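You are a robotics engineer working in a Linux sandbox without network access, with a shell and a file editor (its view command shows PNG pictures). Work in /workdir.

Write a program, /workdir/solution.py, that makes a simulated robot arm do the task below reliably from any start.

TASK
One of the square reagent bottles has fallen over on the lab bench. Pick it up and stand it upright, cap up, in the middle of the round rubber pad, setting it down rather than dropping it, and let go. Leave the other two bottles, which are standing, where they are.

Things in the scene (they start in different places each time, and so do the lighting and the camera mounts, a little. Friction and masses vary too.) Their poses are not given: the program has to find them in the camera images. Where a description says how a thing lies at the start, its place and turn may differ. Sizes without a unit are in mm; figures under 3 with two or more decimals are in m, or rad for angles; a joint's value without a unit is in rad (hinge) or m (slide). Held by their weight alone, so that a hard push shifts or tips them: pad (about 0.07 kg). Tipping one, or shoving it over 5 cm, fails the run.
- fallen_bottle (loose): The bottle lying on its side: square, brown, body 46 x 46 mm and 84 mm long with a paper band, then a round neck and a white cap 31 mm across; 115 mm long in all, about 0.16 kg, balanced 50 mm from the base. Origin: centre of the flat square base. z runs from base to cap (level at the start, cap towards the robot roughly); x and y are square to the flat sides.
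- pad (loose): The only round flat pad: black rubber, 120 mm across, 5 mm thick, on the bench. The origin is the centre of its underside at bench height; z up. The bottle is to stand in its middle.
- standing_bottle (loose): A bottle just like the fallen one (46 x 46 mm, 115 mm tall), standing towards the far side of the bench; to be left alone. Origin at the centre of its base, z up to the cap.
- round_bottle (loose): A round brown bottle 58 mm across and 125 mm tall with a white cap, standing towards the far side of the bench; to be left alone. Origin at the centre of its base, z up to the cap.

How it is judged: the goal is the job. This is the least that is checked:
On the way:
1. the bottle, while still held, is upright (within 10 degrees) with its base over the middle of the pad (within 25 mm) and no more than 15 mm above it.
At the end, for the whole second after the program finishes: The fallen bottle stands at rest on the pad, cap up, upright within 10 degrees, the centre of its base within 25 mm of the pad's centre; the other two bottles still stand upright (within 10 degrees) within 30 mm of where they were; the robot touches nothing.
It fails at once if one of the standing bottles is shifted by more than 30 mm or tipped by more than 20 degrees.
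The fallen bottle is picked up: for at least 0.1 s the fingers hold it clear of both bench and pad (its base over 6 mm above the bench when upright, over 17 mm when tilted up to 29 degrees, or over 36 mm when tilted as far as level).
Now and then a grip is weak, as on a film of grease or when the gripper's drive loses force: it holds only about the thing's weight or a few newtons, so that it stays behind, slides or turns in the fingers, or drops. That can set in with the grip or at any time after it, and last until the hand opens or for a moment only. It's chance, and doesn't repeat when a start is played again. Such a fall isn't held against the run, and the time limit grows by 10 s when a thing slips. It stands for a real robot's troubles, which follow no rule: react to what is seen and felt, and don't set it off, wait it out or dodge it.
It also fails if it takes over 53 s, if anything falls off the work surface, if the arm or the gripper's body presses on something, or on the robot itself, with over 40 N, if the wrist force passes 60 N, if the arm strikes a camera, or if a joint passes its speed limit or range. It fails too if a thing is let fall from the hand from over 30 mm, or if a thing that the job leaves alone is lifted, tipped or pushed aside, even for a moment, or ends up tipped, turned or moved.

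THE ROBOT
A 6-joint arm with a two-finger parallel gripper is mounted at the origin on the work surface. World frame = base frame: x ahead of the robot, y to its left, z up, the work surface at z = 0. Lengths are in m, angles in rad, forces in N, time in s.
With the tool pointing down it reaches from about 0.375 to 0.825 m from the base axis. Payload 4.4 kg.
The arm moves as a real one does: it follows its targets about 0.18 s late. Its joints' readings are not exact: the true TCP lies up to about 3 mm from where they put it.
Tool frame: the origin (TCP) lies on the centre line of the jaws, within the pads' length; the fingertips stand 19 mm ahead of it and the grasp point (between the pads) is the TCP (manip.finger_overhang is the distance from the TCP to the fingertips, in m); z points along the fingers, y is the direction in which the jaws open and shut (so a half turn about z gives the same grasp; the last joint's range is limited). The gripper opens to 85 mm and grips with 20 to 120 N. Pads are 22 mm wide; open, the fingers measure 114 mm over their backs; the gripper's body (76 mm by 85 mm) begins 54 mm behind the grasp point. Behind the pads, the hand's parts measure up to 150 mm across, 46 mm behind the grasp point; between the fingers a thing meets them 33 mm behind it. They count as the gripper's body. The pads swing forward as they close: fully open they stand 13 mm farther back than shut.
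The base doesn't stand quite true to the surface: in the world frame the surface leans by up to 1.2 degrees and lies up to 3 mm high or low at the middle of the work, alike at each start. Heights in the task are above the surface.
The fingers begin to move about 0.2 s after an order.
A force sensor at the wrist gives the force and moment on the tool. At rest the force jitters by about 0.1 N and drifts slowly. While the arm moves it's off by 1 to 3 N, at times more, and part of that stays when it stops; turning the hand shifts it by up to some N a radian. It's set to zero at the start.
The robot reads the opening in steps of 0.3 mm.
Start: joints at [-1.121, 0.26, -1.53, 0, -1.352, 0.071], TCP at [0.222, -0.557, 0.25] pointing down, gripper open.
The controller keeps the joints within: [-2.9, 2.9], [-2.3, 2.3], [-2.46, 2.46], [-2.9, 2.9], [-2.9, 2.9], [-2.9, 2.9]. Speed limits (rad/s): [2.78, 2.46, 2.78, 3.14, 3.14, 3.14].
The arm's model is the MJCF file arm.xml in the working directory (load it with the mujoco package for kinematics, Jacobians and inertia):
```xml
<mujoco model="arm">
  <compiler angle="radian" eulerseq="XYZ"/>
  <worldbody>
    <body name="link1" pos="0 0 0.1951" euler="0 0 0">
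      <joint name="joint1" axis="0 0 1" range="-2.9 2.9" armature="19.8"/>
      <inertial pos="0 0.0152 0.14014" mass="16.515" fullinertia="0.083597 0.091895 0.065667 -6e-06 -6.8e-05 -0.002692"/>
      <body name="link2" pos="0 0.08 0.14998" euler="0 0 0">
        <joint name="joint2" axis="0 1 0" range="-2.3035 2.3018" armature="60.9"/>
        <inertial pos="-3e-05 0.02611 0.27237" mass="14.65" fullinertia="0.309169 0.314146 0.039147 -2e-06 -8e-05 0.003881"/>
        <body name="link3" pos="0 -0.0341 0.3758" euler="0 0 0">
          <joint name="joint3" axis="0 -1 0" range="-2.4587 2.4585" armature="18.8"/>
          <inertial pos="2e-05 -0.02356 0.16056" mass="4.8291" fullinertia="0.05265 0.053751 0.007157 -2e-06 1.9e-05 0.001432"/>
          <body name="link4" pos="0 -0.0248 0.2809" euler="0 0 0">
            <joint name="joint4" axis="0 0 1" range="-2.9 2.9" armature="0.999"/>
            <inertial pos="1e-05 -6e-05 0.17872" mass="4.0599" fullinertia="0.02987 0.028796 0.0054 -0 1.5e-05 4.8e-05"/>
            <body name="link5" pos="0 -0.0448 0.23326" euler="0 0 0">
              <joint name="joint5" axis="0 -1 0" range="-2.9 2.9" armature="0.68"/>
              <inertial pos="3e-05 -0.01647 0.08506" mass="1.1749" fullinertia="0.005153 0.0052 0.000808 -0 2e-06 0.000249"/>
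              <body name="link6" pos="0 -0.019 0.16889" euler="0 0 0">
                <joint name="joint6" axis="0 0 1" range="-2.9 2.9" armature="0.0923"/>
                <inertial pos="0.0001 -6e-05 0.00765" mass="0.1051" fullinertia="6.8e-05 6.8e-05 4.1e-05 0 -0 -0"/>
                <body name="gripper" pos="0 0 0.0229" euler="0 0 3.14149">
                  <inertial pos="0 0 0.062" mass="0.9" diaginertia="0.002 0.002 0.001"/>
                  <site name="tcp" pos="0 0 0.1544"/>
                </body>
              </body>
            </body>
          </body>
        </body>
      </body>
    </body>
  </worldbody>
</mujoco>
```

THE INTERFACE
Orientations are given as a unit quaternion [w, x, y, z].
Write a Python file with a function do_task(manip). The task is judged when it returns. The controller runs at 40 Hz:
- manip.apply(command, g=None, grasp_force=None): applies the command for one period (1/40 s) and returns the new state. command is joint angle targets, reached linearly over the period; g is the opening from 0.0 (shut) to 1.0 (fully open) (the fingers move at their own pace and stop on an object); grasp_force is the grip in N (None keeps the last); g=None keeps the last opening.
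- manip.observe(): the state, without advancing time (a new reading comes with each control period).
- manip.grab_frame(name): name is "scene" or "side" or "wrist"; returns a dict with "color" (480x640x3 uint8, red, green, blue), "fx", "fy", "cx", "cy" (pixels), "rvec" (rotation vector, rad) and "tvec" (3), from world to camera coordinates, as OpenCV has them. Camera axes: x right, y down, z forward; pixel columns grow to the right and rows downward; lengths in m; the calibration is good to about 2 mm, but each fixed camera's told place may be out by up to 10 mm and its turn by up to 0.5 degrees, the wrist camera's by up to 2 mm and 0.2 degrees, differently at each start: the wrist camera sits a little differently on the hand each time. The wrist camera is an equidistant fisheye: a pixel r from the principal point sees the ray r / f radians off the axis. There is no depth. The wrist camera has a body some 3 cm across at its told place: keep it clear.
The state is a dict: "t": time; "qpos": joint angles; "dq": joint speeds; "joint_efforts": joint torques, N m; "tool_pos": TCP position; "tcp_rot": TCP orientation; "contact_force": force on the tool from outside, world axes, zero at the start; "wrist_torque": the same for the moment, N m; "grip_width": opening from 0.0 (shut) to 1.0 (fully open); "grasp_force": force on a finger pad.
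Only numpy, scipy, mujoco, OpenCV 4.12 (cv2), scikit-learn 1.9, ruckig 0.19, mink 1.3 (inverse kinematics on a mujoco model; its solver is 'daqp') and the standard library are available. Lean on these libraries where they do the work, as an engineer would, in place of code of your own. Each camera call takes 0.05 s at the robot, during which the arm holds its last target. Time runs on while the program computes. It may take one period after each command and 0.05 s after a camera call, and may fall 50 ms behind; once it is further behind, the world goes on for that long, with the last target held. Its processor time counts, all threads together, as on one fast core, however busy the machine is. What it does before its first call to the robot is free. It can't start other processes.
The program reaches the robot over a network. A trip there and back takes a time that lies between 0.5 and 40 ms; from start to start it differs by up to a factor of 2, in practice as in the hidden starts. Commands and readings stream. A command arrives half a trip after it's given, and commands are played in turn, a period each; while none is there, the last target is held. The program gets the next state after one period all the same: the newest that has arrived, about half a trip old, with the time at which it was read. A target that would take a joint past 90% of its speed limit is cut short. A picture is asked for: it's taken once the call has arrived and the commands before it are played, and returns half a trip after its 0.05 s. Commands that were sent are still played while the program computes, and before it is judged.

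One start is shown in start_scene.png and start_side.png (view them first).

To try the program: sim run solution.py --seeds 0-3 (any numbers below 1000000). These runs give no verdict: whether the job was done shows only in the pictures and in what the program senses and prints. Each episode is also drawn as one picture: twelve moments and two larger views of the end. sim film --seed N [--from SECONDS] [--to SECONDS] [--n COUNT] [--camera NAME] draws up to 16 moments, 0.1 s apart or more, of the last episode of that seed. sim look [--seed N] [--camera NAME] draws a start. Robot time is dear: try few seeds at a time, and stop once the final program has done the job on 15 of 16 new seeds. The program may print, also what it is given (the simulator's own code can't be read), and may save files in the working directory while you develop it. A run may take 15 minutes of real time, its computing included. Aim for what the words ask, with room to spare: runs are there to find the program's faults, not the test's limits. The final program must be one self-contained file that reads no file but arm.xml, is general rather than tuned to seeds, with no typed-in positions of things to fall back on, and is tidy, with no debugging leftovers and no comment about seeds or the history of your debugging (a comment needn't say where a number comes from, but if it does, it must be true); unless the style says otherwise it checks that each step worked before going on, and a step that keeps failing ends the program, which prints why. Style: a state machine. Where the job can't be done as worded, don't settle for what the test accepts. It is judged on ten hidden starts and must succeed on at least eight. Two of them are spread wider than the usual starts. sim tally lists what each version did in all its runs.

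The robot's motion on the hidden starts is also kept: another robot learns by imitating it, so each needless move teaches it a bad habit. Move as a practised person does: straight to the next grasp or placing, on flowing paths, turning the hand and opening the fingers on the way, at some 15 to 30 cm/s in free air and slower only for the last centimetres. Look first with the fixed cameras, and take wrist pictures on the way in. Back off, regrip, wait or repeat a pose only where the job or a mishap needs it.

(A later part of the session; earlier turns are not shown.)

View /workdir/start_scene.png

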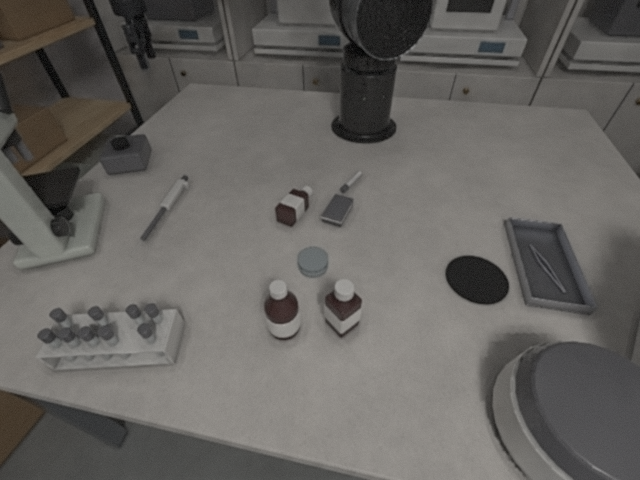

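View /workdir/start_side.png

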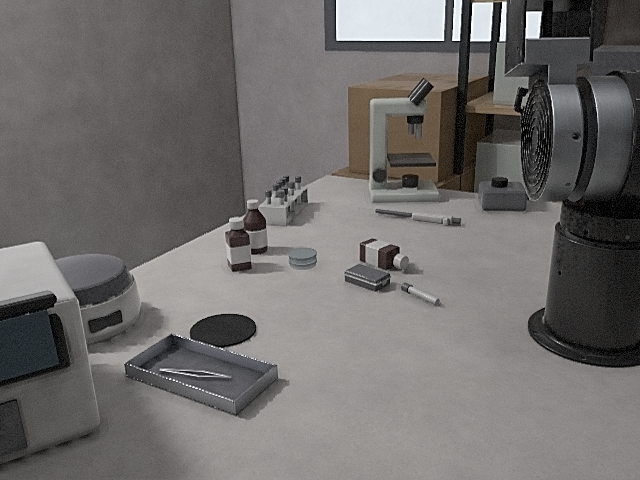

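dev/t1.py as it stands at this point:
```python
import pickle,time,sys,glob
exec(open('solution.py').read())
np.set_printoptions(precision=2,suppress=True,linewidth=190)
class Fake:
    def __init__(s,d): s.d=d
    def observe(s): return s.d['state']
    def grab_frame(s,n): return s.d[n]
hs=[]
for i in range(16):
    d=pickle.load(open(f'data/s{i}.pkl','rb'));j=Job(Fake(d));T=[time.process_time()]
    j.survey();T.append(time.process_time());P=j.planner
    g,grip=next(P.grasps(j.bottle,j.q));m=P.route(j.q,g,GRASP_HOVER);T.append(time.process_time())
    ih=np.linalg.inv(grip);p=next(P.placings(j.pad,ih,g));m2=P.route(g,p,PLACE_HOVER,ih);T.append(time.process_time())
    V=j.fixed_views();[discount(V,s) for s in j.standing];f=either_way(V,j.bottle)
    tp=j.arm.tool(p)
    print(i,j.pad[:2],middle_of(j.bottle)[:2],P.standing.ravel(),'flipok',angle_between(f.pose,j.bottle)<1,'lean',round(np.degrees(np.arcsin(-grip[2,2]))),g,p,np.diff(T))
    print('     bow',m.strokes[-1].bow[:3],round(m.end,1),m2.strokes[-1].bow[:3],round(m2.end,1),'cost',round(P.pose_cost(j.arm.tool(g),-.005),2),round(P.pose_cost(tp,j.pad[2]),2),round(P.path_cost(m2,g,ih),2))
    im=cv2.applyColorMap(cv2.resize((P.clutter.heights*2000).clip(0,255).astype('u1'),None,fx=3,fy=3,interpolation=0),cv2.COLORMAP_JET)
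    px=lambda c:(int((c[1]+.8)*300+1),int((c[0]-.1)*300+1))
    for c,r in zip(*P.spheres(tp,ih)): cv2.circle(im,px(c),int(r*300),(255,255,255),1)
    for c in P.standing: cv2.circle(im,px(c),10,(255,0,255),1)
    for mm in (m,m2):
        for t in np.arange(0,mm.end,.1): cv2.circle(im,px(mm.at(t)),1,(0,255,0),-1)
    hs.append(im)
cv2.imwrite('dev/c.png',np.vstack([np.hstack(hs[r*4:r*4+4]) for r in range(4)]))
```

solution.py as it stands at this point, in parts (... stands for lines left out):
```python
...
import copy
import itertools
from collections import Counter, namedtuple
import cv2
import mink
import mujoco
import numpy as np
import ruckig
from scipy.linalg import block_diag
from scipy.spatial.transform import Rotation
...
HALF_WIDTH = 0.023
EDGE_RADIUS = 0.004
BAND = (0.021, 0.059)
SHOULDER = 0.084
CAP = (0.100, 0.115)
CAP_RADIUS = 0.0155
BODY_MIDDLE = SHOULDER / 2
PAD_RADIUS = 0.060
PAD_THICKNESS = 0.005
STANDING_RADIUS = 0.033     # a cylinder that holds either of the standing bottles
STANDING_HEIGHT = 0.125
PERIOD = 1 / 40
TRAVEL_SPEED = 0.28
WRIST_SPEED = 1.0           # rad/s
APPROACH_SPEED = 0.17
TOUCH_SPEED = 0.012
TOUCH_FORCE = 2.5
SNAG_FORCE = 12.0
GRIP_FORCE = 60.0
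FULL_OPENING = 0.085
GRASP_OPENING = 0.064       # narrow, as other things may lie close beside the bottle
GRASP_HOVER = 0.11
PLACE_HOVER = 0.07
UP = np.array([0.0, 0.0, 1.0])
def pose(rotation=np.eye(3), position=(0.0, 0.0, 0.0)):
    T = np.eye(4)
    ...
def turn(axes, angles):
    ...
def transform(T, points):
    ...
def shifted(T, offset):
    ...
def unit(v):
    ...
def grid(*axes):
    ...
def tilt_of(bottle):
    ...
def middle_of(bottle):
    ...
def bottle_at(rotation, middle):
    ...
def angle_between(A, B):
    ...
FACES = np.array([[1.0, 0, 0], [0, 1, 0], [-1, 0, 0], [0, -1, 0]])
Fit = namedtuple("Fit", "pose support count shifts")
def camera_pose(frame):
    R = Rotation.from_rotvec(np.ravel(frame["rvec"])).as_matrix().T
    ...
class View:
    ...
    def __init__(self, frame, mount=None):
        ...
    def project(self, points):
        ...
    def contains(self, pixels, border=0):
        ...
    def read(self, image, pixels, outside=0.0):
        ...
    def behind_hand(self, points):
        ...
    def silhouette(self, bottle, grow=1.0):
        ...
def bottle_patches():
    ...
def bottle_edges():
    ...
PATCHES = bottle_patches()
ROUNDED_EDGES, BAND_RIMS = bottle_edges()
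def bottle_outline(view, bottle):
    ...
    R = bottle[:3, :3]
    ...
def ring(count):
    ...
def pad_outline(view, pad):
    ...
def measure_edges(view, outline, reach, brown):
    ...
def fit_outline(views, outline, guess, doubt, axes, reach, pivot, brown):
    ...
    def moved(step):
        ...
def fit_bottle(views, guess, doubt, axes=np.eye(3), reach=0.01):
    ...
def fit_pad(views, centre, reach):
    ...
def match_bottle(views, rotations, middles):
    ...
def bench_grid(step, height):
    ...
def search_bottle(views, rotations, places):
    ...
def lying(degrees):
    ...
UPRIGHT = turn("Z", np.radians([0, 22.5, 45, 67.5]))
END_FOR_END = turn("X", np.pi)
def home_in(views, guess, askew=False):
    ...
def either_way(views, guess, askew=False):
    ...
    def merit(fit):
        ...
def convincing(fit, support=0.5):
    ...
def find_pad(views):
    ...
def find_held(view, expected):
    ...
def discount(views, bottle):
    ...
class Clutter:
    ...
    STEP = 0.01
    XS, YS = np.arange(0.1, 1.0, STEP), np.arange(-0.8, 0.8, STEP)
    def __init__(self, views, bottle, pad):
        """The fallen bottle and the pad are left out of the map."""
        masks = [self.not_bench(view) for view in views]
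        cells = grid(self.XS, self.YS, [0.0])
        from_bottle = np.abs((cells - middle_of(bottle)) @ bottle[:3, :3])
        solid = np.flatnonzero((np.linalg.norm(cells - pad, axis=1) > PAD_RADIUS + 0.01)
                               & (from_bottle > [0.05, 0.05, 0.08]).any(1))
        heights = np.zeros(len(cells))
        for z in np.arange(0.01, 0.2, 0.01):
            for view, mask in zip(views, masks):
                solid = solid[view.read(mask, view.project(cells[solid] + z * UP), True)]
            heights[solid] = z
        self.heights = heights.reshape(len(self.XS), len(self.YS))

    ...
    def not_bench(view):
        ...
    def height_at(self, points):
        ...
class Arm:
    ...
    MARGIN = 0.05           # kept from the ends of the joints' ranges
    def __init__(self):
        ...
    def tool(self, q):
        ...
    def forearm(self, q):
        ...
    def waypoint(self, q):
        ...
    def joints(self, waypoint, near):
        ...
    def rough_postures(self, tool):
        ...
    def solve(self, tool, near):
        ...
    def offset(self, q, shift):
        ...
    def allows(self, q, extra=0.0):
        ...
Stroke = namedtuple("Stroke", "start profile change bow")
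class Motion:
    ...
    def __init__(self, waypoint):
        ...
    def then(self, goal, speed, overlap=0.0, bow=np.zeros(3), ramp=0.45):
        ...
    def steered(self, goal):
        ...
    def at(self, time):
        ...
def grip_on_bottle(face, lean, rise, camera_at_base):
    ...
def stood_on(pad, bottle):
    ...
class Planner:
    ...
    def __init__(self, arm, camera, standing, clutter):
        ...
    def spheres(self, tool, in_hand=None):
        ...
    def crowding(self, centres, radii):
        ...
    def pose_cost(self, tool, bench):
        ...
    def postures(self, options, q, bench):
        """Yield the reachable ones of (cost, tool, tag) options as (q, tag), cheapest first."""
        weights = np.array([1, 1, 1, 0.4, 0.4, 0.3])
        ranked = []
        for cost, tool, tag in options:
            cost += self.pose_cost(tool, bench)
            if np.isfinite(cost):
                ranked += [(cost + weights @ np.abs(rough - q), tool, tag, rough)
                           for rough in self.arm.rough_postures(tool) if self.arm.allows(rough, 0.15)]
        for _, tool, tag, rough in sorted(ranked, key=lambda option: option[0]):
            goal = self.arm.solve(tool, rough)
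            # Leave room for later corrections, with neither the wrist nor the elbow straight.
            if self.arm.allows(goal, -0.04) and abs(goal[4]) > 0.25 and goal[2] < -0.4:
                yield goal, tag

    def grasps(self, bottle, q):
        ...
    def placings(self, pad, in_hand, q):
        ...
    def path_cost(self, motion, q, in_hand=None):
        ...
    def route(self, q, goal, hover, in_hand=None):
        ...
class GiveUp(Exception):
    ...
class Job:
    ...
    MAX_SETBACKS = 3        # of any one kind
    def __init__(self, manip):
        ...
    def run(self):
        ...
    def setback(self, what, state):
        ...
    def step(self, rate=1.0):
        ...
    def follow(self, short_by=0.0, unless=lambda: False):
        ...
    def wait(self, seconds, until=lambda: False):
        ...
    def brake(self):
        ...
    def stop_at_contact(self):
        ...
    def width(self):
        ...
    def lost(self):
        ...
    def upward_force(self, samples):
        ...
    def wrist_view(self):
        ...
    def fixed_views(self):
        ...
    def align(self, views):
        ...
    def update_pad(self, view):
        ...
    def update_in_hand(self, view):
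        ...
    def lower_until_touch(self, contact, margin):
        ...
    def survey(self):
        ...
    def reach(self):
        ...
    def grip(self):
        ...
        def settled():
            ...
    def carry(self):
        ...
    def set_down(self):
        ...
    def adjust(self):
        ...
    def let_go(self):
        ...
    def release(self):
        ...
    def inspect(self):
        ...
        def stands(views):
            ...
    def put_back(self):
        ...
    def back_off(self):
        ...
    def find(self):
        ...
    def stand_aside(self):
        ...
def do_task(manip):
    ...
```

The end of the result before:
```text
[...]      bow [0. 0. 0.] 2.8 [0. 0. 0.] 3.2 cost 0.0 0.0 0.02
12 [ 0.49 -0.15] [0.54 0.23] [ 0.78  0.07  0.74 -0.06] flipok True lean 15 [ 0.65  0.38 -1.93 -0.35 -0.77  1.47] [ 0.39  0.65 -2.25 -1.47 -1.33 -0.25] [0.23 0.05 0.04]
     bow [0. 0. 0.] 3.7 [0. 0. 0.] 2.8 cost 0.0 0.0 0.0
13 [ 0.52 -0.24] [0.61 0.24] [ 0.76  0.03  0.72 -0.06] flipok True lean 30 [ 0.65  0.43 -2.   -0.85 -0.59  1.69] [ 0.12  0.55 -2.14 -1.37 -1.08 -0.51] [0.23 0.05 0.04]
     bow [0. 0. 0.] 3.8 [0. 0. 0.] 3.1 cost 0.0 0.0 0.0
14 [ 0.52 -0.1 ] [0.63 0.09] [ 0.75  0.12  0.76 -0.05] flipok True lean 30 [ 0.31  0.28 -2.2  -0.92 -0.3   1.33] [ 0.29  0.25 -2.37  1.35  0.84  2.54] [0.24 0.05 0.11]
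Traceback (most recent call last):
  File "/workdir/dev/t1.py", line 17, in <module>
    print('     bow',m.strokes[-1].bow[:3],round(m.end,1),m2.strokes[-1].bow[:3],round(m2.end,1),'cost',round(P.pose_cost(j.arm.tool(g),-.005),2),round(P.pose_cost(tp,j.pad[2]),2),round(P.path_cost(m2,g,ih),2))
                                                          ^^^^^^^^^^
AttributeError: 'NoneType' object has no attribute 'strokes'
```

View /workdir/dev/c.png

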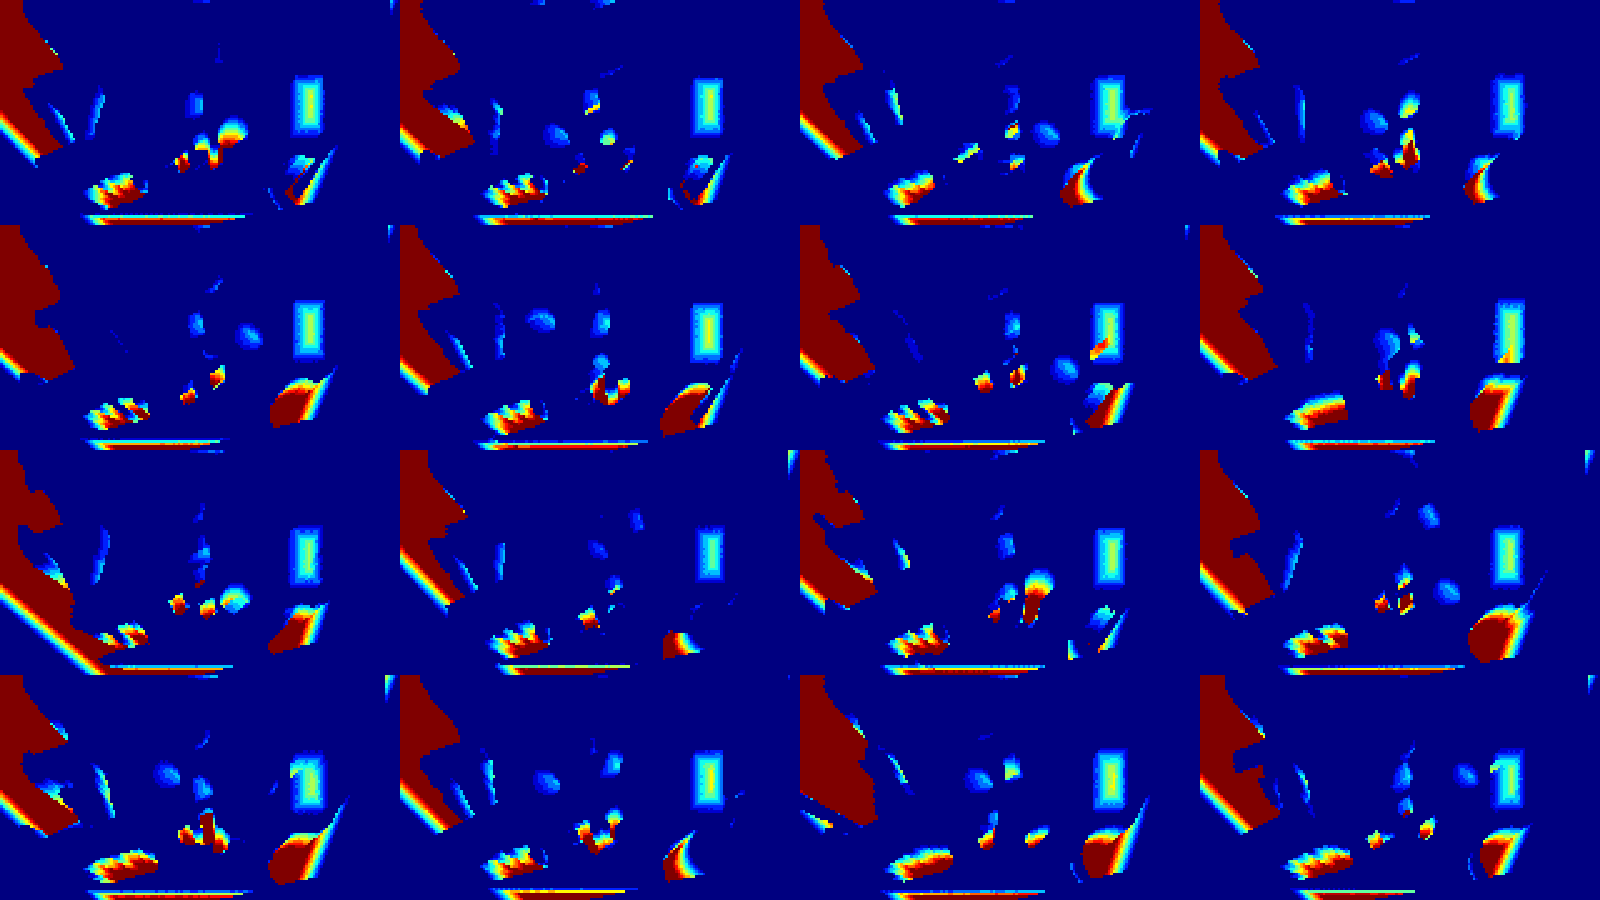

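```bash
cd /workdir; python - <<'E'
s=open('solution.py').read()
def rep(a,b,n=1):
    global s
    assert s.count(a)>=1,a
    s=s.replace(a,b)
rep('''        weights = np.array([1, 1, 1, 0.4, 0.4, 0.3])
''','''        def travel(goal):
            return np.abs(goal - q) @ [0.6, 0.6, 0.6, 0.5, 0.3, 0.25] + 1.5 * (goal[4] * q[4] < 0)

''')
rep("cost + weights @ np.abs(rough - q)","cost + travel(rough)")
open('solution.py','w').write(s)
t=open('dev/t1.py').read()
t=t.replace("p=next(P.placings(j.pad,ih,g));m2=P.route(g,p,PLACE_HOVER,ih);","p,m2=next((p,m) for p in P.placings(j.pad,ih,g) if (m:=P.route(g,p,PLACE_HOVER,ih)));")
t=t.replace("    im=cv2.app","""    q=g;Ts=[]
    for t in np.arange(0,m2.end,.1): q=j.arm.joints(m2.at(t),q);Ts.append(j.arm.tool(q))
    print('     rot',round(np.degrees(sum(angle_between(a,b) for a,b in zip(Ts,Ts[1:])))),round(np.degrees(angle_between(Ts[0],Ts[-1]))),'maxtilt',round(np.degrees(max(tilt_of(a@ih) for a in Ts))),'rise',grip[:3,3])
    im=cv2.app""")
open('dev/t1.py','w').write(t)
E
OMP_NUM_THREADS=1 python dev/t1.py
```

View /workdir/dev/c.png

```text
0 [0.61 0.13] [ 0.53 -0.14] [ 0.73  0.07  0.74 -0.07] flipok True lean 30 [-0.36  0.13 -2.24  0.64 -0.37 -1.01] [-0.26  0.4  -2.15  1.75 -0.81  0.69] [0.29 0.06 0.05]
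     bow [0. 0. 0.] 2.7 [0. 0. 0.] 2.7 cost 0.0 0.0 0.0
     rot 158 156 maxtilt 90 rise [-0.01  0.    0.06]
1 [ 0.64 -0.2 ] [0.62 0.26] [ 0.72  0.1   0.74 -0.09] flipok True lean 30 [ 0.66  0.46 -1.95 -0.84 -0.58  1.65] [-0.18  0.45 -2.29 -2.42 -0.71 -0.3 ] [0.28 0.07 0.25]
     bow [0.   0.   0.08] 2.9 [0.   0.   0.08] 2.9 cost 0.0 0.01 1.11
     rot 171 165 maxtilt 95 rise [-0.01  0.    0.06]
2 [0.63 0.17] [ 0.54 -0.05] [ 0.71 -0.1   0.75  0.07] flipok True lean 25 [ 0.05  0.08 -2.37 -0.36 -0.29  0.58] [ 0.45  0.49 -2.32 -2.38 -0.87 -0.26] [0.26 0.06 0.2 ]
     bow [0. 0. 0.] 3.1 [0. 0. 0.] 3.1 cost 1.48 0.0 0.0
     rot 182 179 maxtilt 90 rise [-0.01  0.    0.06]
3 [ 0.58 -0.12] [0.43 0.26] [ 0.75  0.05  0.77 -0.07] flipok True lean 20 [ 0.83  0.08 -2.34 -0.51 -0.54  1.27] [ 0.23  0.56 -2.32 -1.93 -1.11 -0.26] [0.27 0.1  0.06]
     bow [0.04 0.01 0.  ] 2.6 [0.04 0.01 0.  ] 2.6 cost 0.0 0.71 0.0
     rot 152 146 maxtilt 91 rise [-0.01  0.    0.06]
4 [0.54 0.18] [ 0.48 -0.14] [ 0.7   0.07  0.76 -0.04] flipok True lean 20 [-0.24  0.01 -2.35  0.13 -0.45 -0.26] [-0.31  0.49 -2.22  1.77 -1.09  0.45] [0.27 0.06 0.06]
     bow [0. 0. 0.] 2.6 [0. 0. 0.] 2.6 cost 0.0 0.0 0.0
     rot 144 142 maxtilt 90 rise [-0.01  0.    0.06]
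5 [ 0.47 -0.25] [0.62 0.23] [ 0.74  0.09  0.75 -0.01] flipok True lean 30 [ 0.59  0.4  -2.03 -0.88 -0.51  1.59] [ 0.12  0.55 -2.14 -1.22 -1.16 -0.5 ] [0.26 0.07 0.06]
     bow [0. 0. 0.] 3.0 [0. 0. 0.] 3.0 cost 0.0 0.0 0.0
     rot 136 129 maxtilt 90 rise [-0.01  0.    0.06]
6 [0.67 0.25] [ 0.54 -0.08] [ 0.7   0.07  0.72 -0.07] flipok True lean 25 [ 0.02  0.11 -2.35 -0.55 -0.32  0.9 ] [-0.06  0.59 -1.91  1.81 -0.85  0.7 ] [0.31 0.06 0.13]
     bow [-0.04 -0.01 -0.  ] 3.0 [-0.04 -0.01 -0.  ] 3.0 cost 0.0 0.0 0.22
     rot 134 131 maxtilt 90 rise [-0.01  0.    0.06]
7 [ 0.56 -0.06] [0.47 0.17] [ 0.76  0.03  0.72 -0.06] flipok True lean 20 [ 0.37  0.   -2.34  0.17 -0.46 -0.35] [ 0.42  0.56 -2.31 -1.75 -1.16 -0.28] [0.26 0.07 0.06]
     bow [0. 0. 0.] 2.8 [0. 0. 0.] 2.8 cost 0.0 0.35 0.0
     rot 125 124 maxtilt 90 rise [-0.01  0.    0.06]
8 [0.68 0.14] [ 0.47 -0.09] [ 0.7  -0.09  0.74  0.03] flipok True lean 20 [-0.23 -0.02 -2.36  0.3  -0.5  -0.66] [-0.13  0.53 -2.2   2.54 -0.86  0.25] [0.26 0.06 0.06]
     bow [0. 0. 0.] 3.3 [0. 0. 0.] 3.3 cost 0.0 0.2 0.21
     rot 176 174 maxtilt 93 rise [-0.01  0.    0.06]
9 [ 0.5  -0.04] [0.54 0.19] [ 0.74 -0.04  0.75  0.07] flipok True lean 30 [ 0.25  0.18 -2.17  0.64 -0.38 -1.01] [ 0.58  0.45 -2.31 -1.31 -1.11 -0.43] [0.26 0.07 0.06]
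     bow [0. 0. 0.] 2.6 [0. 0. 0.] 2.6 cost 1.39 0.0 0.0
     rot 115 114 maxtilt 90 rise [-0.01  0.    0.06]
10 [0.62 0.15] [ 0.61 -0.28] [ 0.74  0.12  0.73 -0.02] flipok True lean 30 [-0.53  0.4  -1.9   0.62 -0.48 -1.07] [-0.26  0.54 -1.9   1.4  -1.01  0.82] [0.25 0.06 0.09]
     bow [-0.04  0.   -0.  ] 2.9 [-0.04  0.   -0.  ] 2.9 cost 0.0 0.0 0.0
     rot 144 140 maxtilt 90 rise [-0.01  0.    0.06]
11 [0.67 0.18] [ 0.5  -0.03] [ 0.71  0.02  0.7  -0.09] flipok True lean 20 [ 0.03  0.01 -2.36 -0.03 -0.42  0.07] [-0.14  0.54 -2.15  2.3  -0.89  0.35] [0.27 0.06 0.06]
     bow [0. 0. 0.] 3.2 [0. 0. 0.] 3.2 cost 0.0 0.0 0.02
     rot 159 158 maxtilt 90 rise [-0.01  0.    0.06]
12 [ 0.49 -0.15] [0.54 0.23] [ 0.78  0.07  0.74 -0.06] flipok True lean 15 [ 0.65  0.38 -1.93 -0.35 -0.77  1.47] [ 0.39  0.65 -2.25 -1.47 -1.33 -0.25] [0.26 0.06 0.06]
     bow [0. 0. 0.] 2.8 [0. 0. 0.] 2.8 cost 0.0 0.0 0.0
     rot 161 154 maxtilt 93 rise [-0.01  0.    0.07]
13 [ 0.52 -0.24] [0.61 0.24] [ 0.76  0.03  0.72 -0.06] flipok True lean 30 [ 0.65  0.43 -2.   -0.85 -0.59  1.69] [ 0.12  0.55 -2.14 -1.37 -1.08 -0.51] [0.25 0.06 0.06]
     bow [0. 0. 0.] 3.1 [0. 0. 0.] 3.1 cost 0.0 0.0 0.0
     rot 145 139 maxtilt 90 rise [-0.01  0.    0.06]
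14 [ 0.52 -0.1 ] [0.63 0.09] [ 0.75  0.12  0.76 -0.05] flipok True lean 30 [ 0.31  0.28 -2.2  -0.92 -0.3   1.33] [ 0.33  0.84 -1.59 -0.74 -1.54 -0.53] [0.27 0.06 0.06]
     bow [0. 0. 0.] 2.5 [0. 0. 0.] 2.5 cost 0.0 0.0 0.12
     rot 120 114 maxtilt 90 rise [-0.01  0.    0.06]
15 [0.5  0.25] [ 0.53 -0.24] [ 0.75 -0.1   0.71  0.1 ] flipok True lean 30 [-0.58  0.25 -2.09  0.72 -0.5  -1.28] [-0.12  0.5  -1.99  1.27 -1.13  0.74] [0.27 0.06 0.06]
     bow [0. 0. 0.] 2.9 [0. 0. 0.] 2.9 cost 0.0 0.0 0.0
     rot 137 130 maxtilt 90 rise [-0.01  0.    0.06]
```

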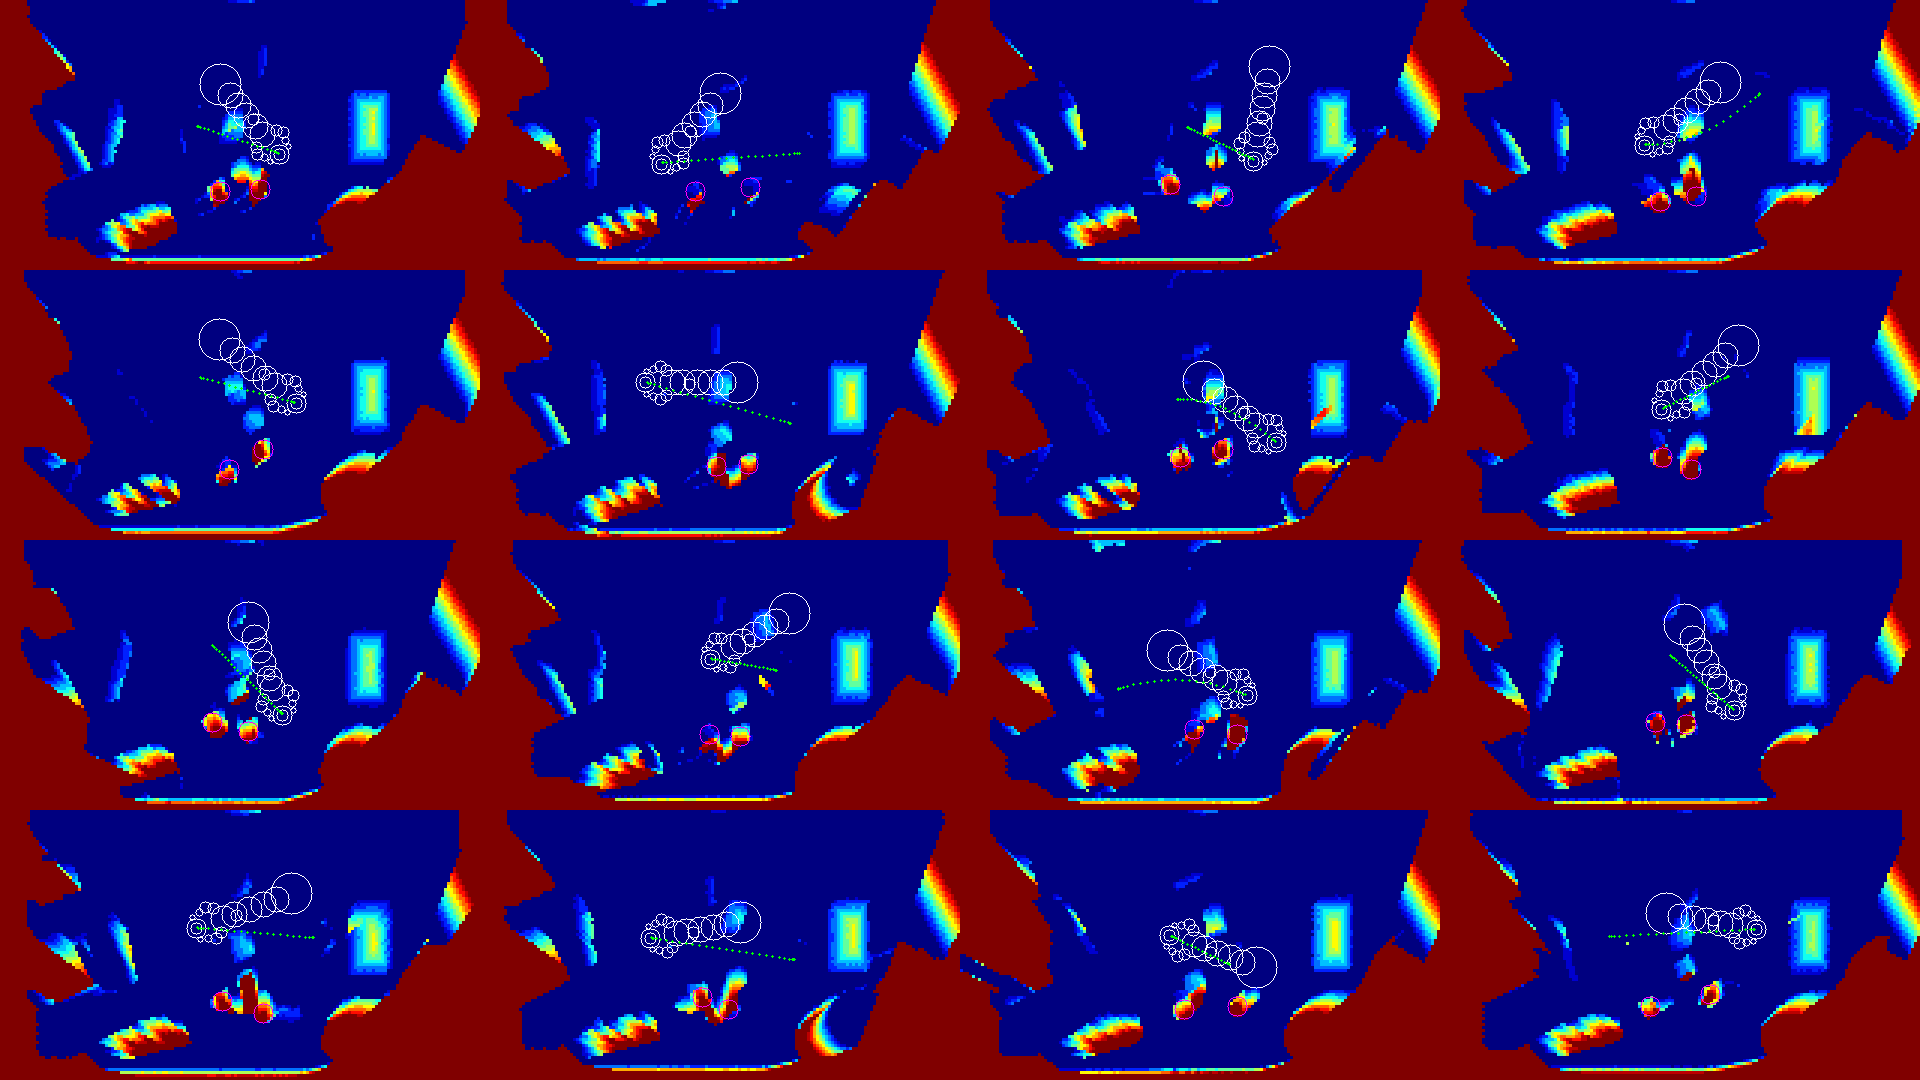

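```bash
cd /workdir; python - <<'E'
s=open('solution.py').read()
a='''        self.heights = heights.reshape'''
s=s.replace(a,'''        beside = np.linalg.norm(from_bottle, axis=1) < 0.13     # where its outline and shadow mislead
        heights[beside] = heights[beside].clip(0, 0.03)
'''+a)
open('solution.py','w').write(s)
E
cat > dev/tail.py <<'E'

# ---- dev instrumentation
import pickle, time, os
np.set_printoptions(precision=4,suppress=True,linewidth=170)
class Rec:
    def __init__(s,m): s.m=m;s.log=[];s.pics=[];s.hook=None;s.notes=[]
    def observe(s): return s.m.observe()
    def apply(s,q,g=None,f=None):
        if s.hook: g,f=s.hook(g,f)
        st=s.m.apply(q,g,f);s.log.append((np.array(q),g,st,s.name));return st
    def grab_frame(s,n):
        f=s.m.grab_frame(n);s.pics.append((n,s.name,s.m.observe()['t'],f));return f
_fo=fit_outline
FITS=[]
def fit_outline(views,outline,*a):
    f=_fo(views,outline,*a)
    FITS.append((len(REC.pics),outline.__name__,f))
    if VERBOSE: print('    fit',outline.__name__[:3],len(views),'sup %.2f n %d'%(f.support,f.count),f.pose[:3,3],'tilt %.1f'%np.degrees(tilt_of(f.pose)))
    return f
VERBOSE=True
def make_hook(job,rec): return None
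def do_task(manip):
    global REC
    REC=rec=Rec(manip);rec.name='';job=Job(rec);rec.hook=make_hook(job,rec)
    def wrap(n):
        f=getattr(job,n)
        def g():
            rec.name=n;st=manip.observe()
            print('%.2f %s w=%.1f gf=%.0f'%(st['t'],n,st['grip_width']*85,st['grasp_force']),st['tool_pos'],'' if job.in_hand is None else np.linalg.inv(job.in_hand)[:3,3])
            return f()
        g.__name__=n;setattr(job,n,g)
    for n in 'survey reach grip carry set_down release inspect put_back back_off find stand_aside'.split(): wrap(n)
    try: job.run()
    finally:
        pickle.dump(dict(log=rec.log,pics=rec.pics,fits=[(a,b,tuple(c)) for a,b,c in FITS],mount=job.mount,pad=job.pad,standing=job.standing,shifts=job.shifts),open('data/run_%d.pkl'%len(os.listdir('data')),'wb'))
        print('saved',len(os.listdir('data'))-1)
E
cat > dev/go.sh <<'E'
cat solution.py dev/tail.py $2 > dev/inst.py; sim run dev/inst.py --seeds $1
E
sh dev/go.sh 0-1
```

```text
seed 0: ran (12.62 s, 0.05 s of it while the program computed)
  peaks (forces smoothed over 0.04 s; joint_speed as a share of its limit): {'wrist_N': 56.0, 'joint_speed': 0.32}
  printed:
    0.00 survey w=85.1 gf=0 [ 0.2218 -0.5572  0.2497] 
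        fit pad 2 sup 0.98 n 141 [ 0.6121  0.1287 -0.0035] tilt 0.7
        fit bot 2 sup 0.86 n 103 [ 0.5745 -0.1393  0.0179] tilt 89.8
    0.30 reach w=85.1 gf=0 [ 0.2218 -0.5572  0.2497] 
        fit bot 1 sup 0.83 n 43 [ 0.5795 -0.1406  0.0165] tilt 90.0
        fit pad 1 sup 0.95 n 54 [ 0.62    0.1266 -0.0015] tilt 0.2
    4.07 grip w=64.1 gf=0 [ 0.5208 -0.1448  0.0228] 
    4.54 carry w=45.1 gf=61 [ 0.5233 -0.1466  0.0229] [-0.0064  0.0002  0.0566]
    6.97 set_down w=45.1 gf=61 [0.606  0.0868 0.1329] [-0.0064  0.0002  0.0566]
        fit pad 1 sup 0.83 n 60 [ 0.6178  0.1272 -0.0019] tilt 0.3
        fit bot 1 sup 0.81 n 34 [0.616  0.1296 0.0401] tilt 0.8
        fit bot 1 sup 0.64 n 27 [0.6191 0.127  0.0032] tilt 1.0
        fit bot 1 sup 0.55 n 23 [0.6156 0.1234 0.0005] tilt 9.9
    9.88 release w=45.1 gf=67 [0.6156 0.1232 0.0594] [-0.0064 -0.0006  0.0561]
    11.18 inspect w=85.1 gf=0 [0.5833 0.0892 0.1498] [-0.0064 -0.0006  0.0561]
        fit bot 1 sup 0.70 n 32 [0.621  0.1266 0.0015] tilt 0.8
    The bottle stands on the pad.
    saved 18
seed 1: stopped at 5.08 s: the force at the wrist passed 60 N (5.08 s)
  peaks (forces smoothed over 0.04 s; joint_speed as a share of its limit): {'wrist_N': 72.18, 'joint_speed': 0.27}
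  printed:
    0.00 survey w=85.1 gf=0 [ 0.2218 -0.5572  0.2497] 
        fit pad 2 sup 0.94 n 136 [ 0.6437 -0.1995 -0.0068] tilt 0.5
        fit bot 2 sup 0.84 n 101 [0.6627 0.2447 0.0224] tilt 89.7
    0.22 reach w=85.1 gf=0 [ 0.2218 -0.5572  0.2497] 
        fit bot 1 sup 0.60 n 31 [0.6656 0.2489 0.0185] tilt 89.7
        fit pad 1 sup 0.98 n 46 [ 0.6436 -0.1968 -0.011 ] tilt 0.3
    saved 17
seed 0 drawn, picture: /workdir/pics/film_21_0.png
seed 1 drawn, picture: /workdir/pics/film_21_1.png
2 run
```

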